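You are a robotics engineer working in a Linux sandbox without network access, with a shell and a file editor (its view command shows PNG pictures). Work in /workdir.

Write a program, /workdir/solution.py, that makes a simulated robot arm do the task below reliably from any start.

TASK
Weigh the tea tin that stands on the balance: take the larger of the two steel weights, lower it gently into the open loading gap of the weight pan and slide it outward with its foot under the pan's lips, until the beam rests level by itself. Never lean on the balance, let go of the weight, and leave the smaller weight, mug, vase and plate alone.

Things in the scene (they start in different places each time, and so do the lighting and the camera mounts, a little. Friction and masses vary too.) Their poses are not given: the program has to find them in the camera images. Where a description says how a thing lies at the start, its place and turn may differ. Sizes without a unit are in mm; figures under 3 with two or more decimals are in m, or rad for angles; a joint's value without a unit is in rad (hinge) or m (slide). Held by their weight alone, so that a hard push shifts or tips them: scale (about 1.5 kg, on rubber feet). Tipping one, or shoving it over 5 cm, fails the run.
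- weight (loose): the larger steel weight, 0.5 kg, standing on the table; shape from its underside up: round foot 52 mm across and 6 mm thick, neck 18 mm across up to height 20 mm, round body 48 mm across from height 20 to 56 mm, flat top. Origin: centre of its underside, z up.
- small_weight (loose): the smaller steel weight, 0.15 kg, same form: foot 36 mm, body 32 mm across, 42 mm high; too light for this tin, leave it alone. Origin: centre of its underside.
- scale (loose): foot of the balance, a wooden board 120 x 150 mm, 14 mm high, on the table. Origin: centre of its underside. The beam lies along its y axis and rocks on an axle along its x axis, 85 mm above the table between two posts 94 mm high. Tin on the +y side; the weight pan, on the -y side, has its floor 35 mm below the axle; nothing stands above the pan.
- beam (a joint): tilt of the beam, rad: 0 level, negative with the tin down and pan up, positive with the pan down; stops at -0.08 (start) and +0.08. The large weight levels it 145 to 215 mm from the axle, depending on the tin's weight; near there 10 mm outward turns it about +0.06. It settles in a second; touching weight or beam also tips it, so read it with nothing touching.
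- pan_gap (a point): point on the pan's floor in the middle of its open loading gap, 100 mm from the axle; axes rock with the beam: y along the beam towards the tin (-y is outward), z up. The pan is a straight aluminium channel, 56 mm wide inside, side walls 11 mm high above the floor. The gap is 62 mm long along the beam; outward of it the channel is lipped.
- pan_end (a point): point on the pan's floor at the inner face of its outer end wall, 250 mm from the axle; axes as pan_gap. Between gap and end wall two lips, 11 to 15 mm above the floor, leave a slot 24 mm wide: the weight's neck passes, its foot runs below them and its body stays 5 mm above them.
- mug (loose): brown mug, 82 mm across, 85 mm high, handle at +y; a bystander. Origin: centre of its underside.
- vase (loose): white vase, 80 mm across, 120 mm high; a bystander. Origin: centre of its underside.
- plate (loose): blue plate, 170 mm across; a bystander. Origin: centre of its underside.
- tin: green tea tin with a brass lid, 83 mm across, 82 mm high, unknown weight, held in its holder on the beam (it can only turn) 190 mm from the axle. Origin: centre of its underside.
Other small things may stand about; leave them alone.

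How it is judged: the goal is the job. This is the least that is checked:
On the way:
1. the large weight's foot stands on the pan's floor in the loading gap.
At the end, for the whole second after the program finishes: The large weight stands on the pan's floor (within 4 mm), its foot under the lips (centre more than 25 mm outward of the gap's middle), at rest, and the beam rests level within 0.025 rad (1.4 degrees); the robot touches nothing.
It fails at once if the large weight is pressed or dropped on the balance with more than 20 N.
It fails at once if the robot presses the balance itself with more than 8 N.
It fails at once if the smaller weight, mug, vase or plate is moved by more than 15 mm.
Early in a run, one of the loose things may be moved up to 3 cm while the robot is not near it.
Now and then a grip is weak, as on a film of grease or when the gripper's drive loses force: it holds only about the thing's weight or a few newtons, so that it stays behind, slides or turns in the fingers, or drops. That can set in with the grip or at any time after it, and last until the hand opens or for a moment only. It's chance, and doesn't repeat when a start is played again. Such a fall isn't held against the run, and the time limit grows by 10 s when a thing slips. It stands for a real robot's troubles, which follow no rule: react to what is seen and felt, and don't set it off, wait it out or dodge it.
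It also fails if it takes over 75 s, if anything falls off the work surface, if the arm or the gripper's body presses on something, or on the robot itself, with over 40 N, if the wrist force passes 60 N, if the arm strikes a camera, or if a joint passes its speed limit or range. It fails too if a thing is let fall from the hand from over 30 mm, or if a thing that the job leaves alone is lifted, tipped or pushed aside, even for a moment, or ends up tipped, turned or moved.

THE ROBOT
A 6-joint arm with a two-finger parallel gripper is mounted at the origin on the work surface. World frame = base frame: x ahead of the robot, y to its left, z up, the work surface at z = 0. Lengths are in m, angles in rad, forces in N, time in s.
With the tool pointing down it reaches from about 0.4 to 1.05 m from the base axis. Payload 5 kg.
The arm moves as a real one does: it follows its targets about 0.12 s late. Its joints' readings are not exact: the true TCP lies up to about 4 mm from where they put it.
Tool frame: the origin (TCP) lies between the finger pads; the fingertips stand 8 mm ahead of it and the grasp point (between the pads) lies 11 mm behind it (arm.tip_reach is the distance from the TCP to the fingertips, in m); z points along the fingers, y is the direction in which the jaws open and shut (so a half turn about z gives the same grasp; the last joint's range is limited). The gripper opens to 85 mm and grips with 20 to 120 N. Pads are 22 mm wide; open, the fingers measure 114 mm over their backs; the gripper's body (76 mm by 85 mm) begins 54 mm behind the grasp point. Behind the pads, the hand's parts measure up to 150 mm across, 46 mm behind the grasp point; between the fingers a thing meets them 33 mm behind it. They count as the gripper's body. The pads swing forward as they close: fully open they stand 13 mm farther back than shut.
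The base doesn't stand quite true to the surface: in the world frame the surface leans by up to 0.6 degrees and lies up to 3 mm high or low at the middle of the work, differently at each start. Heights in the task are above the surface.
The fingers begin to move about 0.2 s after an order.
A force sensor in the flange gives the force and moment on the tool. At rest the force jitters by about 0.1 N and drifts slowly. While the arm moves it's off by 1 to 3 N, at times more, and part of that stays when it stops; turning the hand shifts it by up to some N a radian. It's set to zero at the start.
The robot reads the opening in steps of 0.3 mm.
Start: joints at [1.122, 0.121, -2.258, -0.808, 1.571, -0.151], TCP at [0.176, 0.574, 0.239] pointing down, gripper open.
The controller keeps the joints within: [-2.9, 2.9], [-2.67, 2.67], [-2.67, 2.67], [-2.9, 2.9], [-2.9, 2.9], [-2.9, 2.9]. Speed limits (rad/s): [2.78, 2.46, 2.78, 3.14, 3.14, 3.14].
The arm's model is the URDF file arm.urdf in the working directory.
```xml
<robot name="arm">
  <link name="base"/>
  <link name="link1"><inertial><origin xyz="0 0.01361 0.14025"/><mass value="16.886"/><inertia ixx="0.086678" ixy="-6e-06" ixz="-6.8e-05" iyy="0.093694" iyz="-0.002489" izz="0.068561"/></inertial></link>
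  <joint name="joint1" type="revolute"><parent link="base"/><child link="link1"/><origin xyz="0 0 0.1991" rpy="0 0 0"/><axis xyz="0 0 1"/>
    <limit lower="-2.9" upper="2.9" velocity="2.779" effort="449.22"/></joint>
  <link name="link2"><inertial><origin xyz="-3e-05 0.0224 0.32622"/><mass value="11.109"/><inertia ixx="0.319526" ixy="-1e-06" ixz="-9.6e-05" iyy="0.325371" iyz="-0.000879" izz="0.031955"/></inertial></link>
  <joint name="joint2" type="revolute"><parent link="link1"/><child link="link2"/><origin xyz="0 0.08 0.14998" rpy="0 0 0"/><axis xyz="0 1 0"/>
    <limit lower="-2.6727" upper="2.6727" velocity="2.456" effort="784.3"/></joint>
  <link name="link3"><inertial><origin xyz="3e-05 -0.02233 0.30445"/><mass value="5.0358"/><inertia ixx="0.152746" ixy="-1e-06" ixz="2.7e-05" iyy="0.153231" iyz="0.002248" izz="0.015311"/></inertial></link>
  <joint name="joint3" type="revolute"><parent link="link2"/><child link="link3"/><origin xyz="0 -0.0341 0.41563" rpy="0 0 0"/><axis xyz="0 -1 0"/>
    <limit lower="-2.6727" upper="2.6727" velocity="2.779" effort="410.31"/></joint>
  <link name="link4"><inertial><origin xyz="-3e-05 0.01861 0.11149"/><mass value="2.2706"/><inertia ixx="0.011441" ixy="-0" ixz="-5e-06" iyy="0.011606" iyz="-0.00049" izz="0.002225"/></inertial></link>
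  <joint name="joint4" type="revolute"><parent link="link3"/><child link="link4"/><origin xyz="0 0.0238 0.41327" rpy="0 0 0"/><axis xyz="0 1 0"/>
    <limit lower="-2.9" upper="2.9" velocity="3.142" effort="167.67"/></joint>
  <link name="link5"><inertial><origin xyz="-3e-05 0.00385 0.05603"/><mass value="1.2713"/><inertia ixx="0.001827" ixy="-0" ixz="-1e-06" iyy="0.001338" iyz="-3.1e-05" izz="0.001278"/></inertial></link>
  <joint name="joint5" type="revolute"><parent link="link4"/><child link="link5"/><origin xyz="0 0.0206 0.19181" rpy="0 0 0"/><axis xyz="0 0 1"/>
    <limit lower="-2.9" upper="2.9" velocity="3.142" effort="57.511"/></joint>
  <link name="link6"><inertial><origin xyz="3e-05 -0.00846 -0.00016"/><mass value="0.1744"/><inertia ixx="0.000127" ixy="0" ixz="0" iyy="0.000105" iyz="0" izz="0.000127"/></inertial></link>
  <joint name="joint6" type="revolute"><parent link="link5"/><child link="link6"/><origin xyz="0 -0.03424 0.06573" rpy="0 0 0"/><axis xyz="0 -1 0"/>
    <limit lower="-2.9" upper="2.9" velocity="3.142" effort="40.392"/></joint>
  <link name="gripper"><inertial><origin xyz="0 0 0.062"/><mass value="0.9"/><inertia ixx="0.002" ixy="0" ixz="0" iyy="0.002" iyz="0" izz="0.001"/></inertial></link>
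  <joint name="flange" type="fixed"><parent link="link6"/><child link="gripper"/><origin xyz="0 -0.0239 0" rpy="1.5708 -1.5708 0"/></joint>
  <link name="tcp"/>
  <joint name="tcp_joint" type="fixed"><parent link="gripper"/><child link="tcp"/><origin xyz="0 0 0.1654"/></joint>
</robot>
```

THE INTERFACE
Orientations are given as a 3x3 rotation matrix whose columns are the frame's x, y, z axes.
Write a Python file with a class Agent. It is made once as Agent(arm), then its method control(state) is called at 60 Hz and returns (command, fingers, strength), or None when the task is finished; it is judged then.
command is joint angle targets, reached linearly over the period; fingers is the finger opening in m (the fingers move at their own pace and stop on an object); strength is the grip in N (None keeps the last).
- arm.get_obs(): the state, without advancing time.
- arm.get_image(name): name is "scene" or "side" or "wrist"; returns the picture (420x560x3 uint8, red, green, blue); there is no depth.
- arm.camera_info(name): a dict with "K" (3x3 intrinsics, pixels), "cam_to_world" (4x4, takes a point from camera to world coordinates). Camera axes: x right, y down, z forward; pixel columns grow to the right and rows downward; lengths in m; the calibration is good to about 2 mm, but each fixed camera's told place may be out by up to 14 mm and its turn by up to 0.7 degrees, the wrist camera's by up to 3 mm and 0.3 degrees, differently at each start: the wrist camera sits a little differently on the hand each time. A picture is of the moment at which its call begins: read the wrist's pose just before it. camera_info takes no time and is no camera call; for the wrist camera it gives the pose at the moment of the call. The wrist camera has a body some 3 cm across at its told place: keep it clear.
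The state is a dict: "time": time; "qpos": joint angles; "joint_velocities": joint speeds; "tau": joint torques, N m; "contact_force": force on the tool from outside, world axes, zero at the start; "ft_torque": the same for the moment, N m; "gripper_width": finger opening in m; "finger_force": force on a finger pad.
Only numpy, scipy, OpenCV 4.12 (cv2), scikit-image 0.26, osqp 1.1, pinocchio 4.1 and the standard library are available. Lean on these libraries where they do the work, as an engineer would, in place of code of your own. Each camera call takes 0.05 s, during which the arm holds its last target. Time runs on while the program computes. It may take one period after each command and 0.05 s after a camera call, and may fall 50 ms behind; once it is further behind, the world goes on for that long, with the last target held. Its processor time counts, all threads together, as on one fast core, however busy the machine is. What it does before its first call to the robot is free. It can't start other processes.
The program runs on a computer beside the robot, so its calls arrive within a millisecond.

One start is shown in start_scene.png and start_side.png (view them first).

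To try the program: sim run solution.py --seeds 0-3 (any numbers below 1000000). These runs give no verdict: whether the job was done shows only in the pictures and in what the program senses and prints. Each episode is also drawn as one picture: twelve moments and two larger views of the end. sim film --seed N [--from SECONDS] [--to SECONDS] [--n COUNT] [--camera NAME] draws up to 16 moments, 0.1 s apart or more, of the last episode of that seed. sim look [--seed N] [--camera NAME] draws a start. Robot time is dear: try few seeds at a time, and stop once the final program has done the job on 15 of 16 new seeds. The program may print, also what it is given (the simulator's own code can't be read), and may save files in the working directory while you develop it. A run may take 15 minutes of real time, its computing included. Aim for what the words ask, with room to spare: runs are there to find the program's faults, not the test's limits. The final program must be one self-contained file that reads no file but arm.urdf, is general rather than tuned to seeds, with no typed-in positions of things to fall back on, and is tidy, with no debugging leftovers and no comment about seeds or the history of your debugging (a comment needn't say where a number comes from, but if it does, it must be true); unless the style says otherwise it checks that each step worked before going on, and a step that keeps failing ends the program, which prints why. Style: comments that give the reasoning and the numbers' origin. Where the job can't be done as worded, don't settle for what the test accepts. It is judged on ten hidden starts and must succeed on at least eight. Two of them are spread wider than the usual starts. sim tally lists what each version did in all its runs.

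View /workdir/start_scene.png

View /workdir/start_side.png

```bash
cd /workdir; ls -la; sim --help; nproc; python3 --version
```

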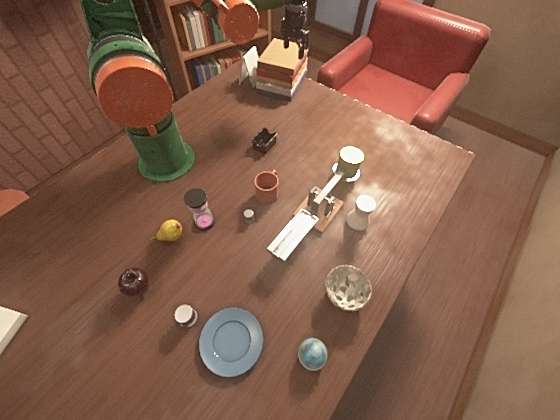

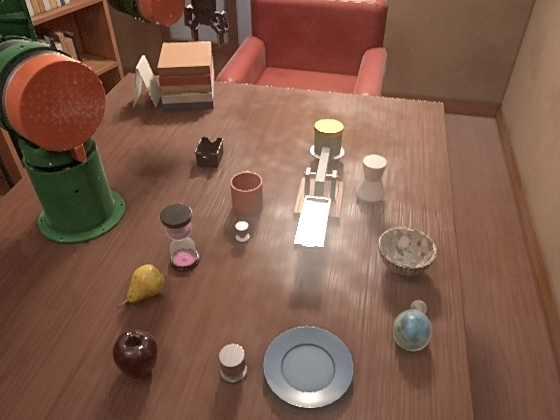

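```text
total 680
drwxr-xr-x  3 agent agent   4096 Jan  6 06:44 .
drwxr-xr-x 23 root  root    4096 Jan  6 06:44 ..
-rw-r--r--  1 agent agent   3063 Jan  1  1970 arm.urdf
drwxr-xr-x  2 agent agent   4096 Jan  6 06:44 pics
-rw-r--r--  1 agent agent 358414 Jan  1  1970 start_scene.png
-rw-r--r--  1 agent agent 318216 Jan  1  1970 start_side.png
usage: sim [-h] {run,look,film,tally} ...

positional arguments:
  {run,look,film,tally}

options:
  -h, --help            show this help message and exit
4
Python 3.13.15
```

```bash
cd /workdir; for c in run look film tally; do sim $c --help; done; ls pics; cat arm.urdf | head -5; time sim look --seed 1
```

```text
usage: sim run [-h] [--seeds SEEDS] [--film] program

positional arguments:
  program

options:
  -h, --help     show this help message and exit
  --seeds SEEDS
  --film
usage: sim look [-h] [--seed SEED] [--camera CAMERA]

options:
  -h, --help       show this help message and exit
  --seed SEED
  --camera CAMERA
usage: sim film [-h] [--seed SEED] [--from START] [--to STOP] [--n N]
                [--camera CAMERA]

options:
  -h, --help       show this help message and exit
  --seed SEED
  --from START
  --to STOP
  --n N
  --camera CAMERA
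usage: sim tally [-h] [program]

positional arguments:
  program

options:
  -h, --help  show this help message and exit
<robot name="arm">
  <link name="base"/>
  <link name="link1"><inertial><origin xyz="0 0.01361 0.14025"/><mass value="16.886"/><inertia ixx="0.086678" ixy="-6e-06" ixz="-6.8e-05" iyy="0.093694" iyz="-0.002489" izz="0.068561"/></inertial></link>
  <joint name="joint1" type="revolute"><parent link="base"/><child link="link1"/><origin xyz="0 0 0.1991" rpy="0 0 0"/><axis xyz="0 0 1"/>
    <limit lower="-2.9" upper="2.9" velocity="2.779" effort="449.22"/></joint>
picture: /workdir/pics/look_1.png

real	0m5.165s
user	0m0.046s
sys	0m0.033s
```

```bash
cd /workdir; for s in 2 3 4 5 6 7 8 9; do sim look --seed $s; done; python3 -c "
import cv2
print(cv2.imread('pics/look_1.png').shape)"
```

View /workdir/pics/look_1.png

```text
picture: /workdir/pics/look_2.png
picture: /workdir/pics/look_3.png
picture: /workdir/pics/look_4.png
picture: /workdir/pics/look_5.png
picture: /workdir/pics/look_6.png
picture: /workdir/pics/look_7.png
picture: /workdir/pics/look_8.png
picture: /workdir/pics/look_9.png
(420, 560, 3)
```

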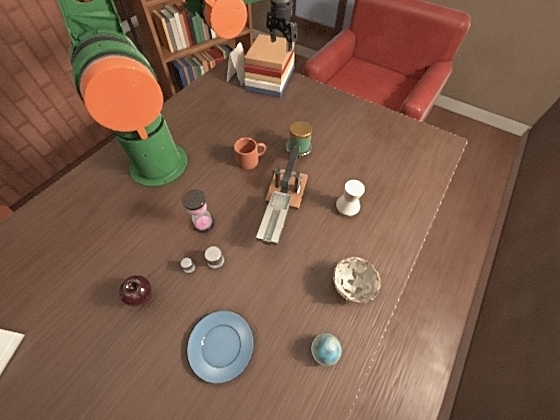

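```bash
cd /workdir; python3 -c "
import cv2,numpy as np
ims=[cv2.imread(f'pics/look_{i}.png') for i in range(1,10)]
cv2.imwrite('m.png',np.vstack([np.hstack(ims[i:i+3]) for i in (0,3,6)]))"; sim look --seed 1 --camera wrist
```

View /workdir/m.png

```text
picture: /workdir/pics/look_10.png
```

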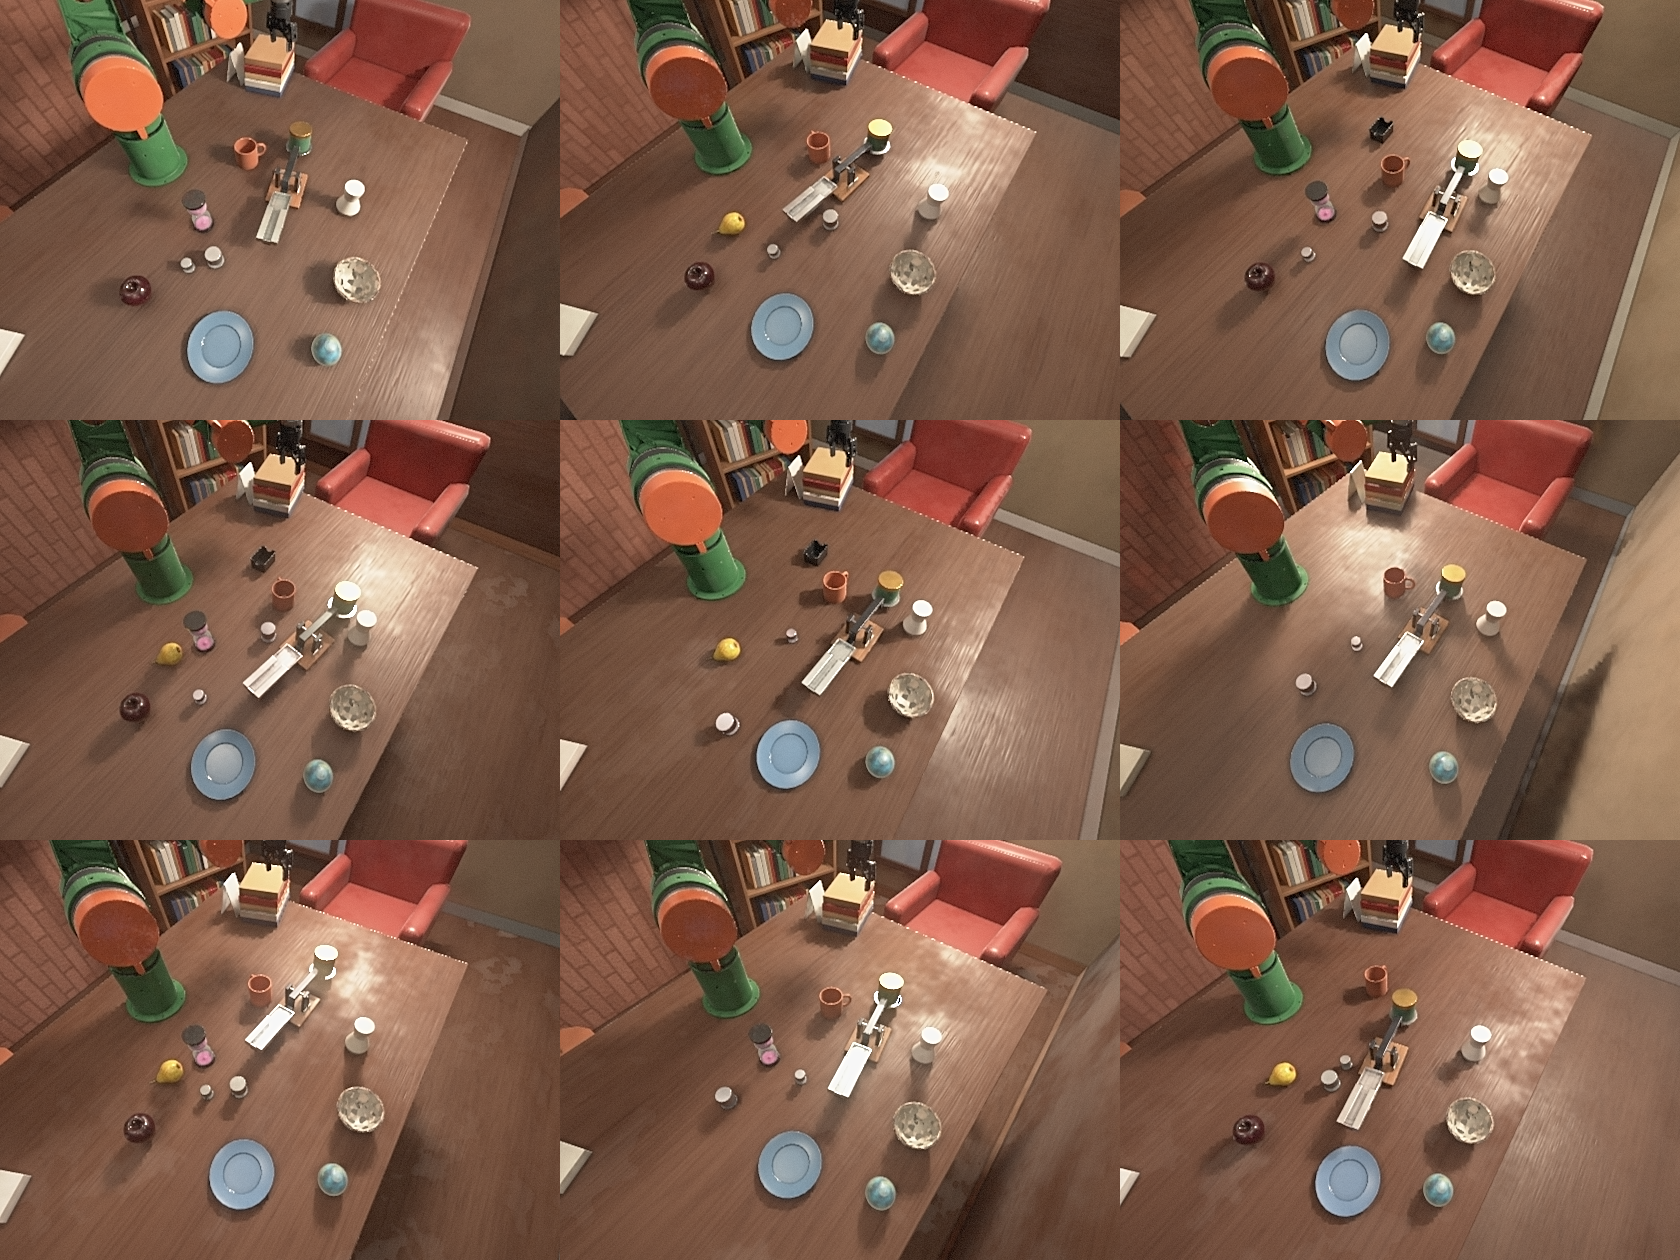

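```bash
cd /workdir; mkdir -p dev data; cat > dev/probe.py <<'E'
import numpy as np, pinocchio as pin, pickle, time
np.set_printoptions(precision=4,suppress=True)
class Agent:
    def __init__(s,arm):
        s.arm=arm
        s.m=pin.buildModelFromUrdf('arm.urdf'); s.d=s.m.createData(); s.f=s.m.getFrameId('tcp')
        print([a for a in dir(arm) if not a.startswith('_')], arm.tip_reach)
        st=arm.get_obs(); print(st)
        T=s.fk(st['qpos']); print(T)
        for c in ('scene','side','wrist'): print(c,arm.camera_info(c))
        print(np.linalg.inv(T)@arm.camera_info('wrist')['cam_to_world'])
        s.q=np.array(st['qpos']); s.g=s.run(); s.rec=[]
    def fk(s,q):
        pin.framesForwardKinematics(s.m,s.d,np.array(q)); return s.d.oMf[s.f].homogeneous.copy()
    def run(s):
        yield s.q
    def control(s,st):
        try: return next(s.g),0.085,None
        except StopIteration: return None
E
sim run dev/probe.py --seeds 1
```

View /workdir/pics/look_10.png

```text
seed 1: ran (1.32 s)
  peaks (forces smoothed over 0.04 s; joint_speed as a share of its limit): {'wrist_N': 0.04, 'joint_speed': 0.0}
  printed:
    ['MotionError', 'camera_info', 'get_image', 'get_obs', 'tip_reach'] 0.008
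    {'time': 0.0, 'qpos': array([ 1.1219,  0.1213, -2.2581, -0.808 ,  1.5708, -0.1511]), 'joint_velocities': array([-0.0002,  0.0003, -0.0006, -0.0004,  0.001 ,  0.0007]), 'tau': array([ -0.3577, -40.5509,  39.8034,  -8.3747,   0.0151,   0.0242]), 'contact_force': array([0., 0., 0.]), 'ft_torque': array([0.008 , 0.0053, 0.003 ]), 'finger_force': 0.0, 'gripper_width': 0.08547}
    [[ 0.2934  0.956  -0.0003  0.176 ]
     [ 0.956  -0.2934 -0.0005  0.5735]
     [-0.0005 -0.0001 -1.      0.2391]
     [ 0.      0.      0.      1.    ]]
    scene {'K': array([[291.6382,   0.    , 275.7669],
           [  0.    , 291.6382, 205.0256],
           [  0.    ,   0.    ,   1.    ]]), 'cam_to_world': array([[ 0.8299,  0.4653, -0.308 ,  0.7934],
           [ 0.558 , -0.6905,  0.4603, -0.3718],
           [ 0.0015, -0.5538, -0.8326,  0.838 ],
           [ 0.    ,  0.    ,  0.    ,  1.    ]])}
    side {'K': array([[481.6639,   0.    , 282.6292],
           [  0.    , 481.6639, 203.1866],
           [  0.    ,   0.    ,   1.    ]]), 'cam_to_world': array([[ 0.9791,  0.1083, -0.172 ,  0.7147],
           [ 0.2006, -0.6521,  0.7311, -0.7946],
           [-0.033 , -0.7503, -0.6603,  0.8285],
           [ 0.    ,  0.    ,  0.    ,  1.    ]])}
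    wrist {'K': array([[454.5142,   0.    , 277.5163],
           [  0.    , 454.5142, 207.0082],
           [  0.    ,   0.    ,   1.    ]]), 'cam_to_world': array([[ 0.9562, -0.2784, -0.0906,  0.2021],
           [-0.2928, -0.9087, -0.2976,  0.6489],
           [ 0.0005,  0.311 , -0.9504,  0.3744],
           [ 0.    ,  0.    ,  0.    ,  1.    ]])}
    [[ 0.0007 -0.9506 -0.3105  0.0797]
     [ 1.      0.0005  0.0008  0.0028]
     [-0.0006 -0.3105  0.9506 -0.1354]
     [ 0.      0.      0.      1.    ]]
seed 1 drawn, picture: /workdir/pics/film_1_1.png
1 run
```

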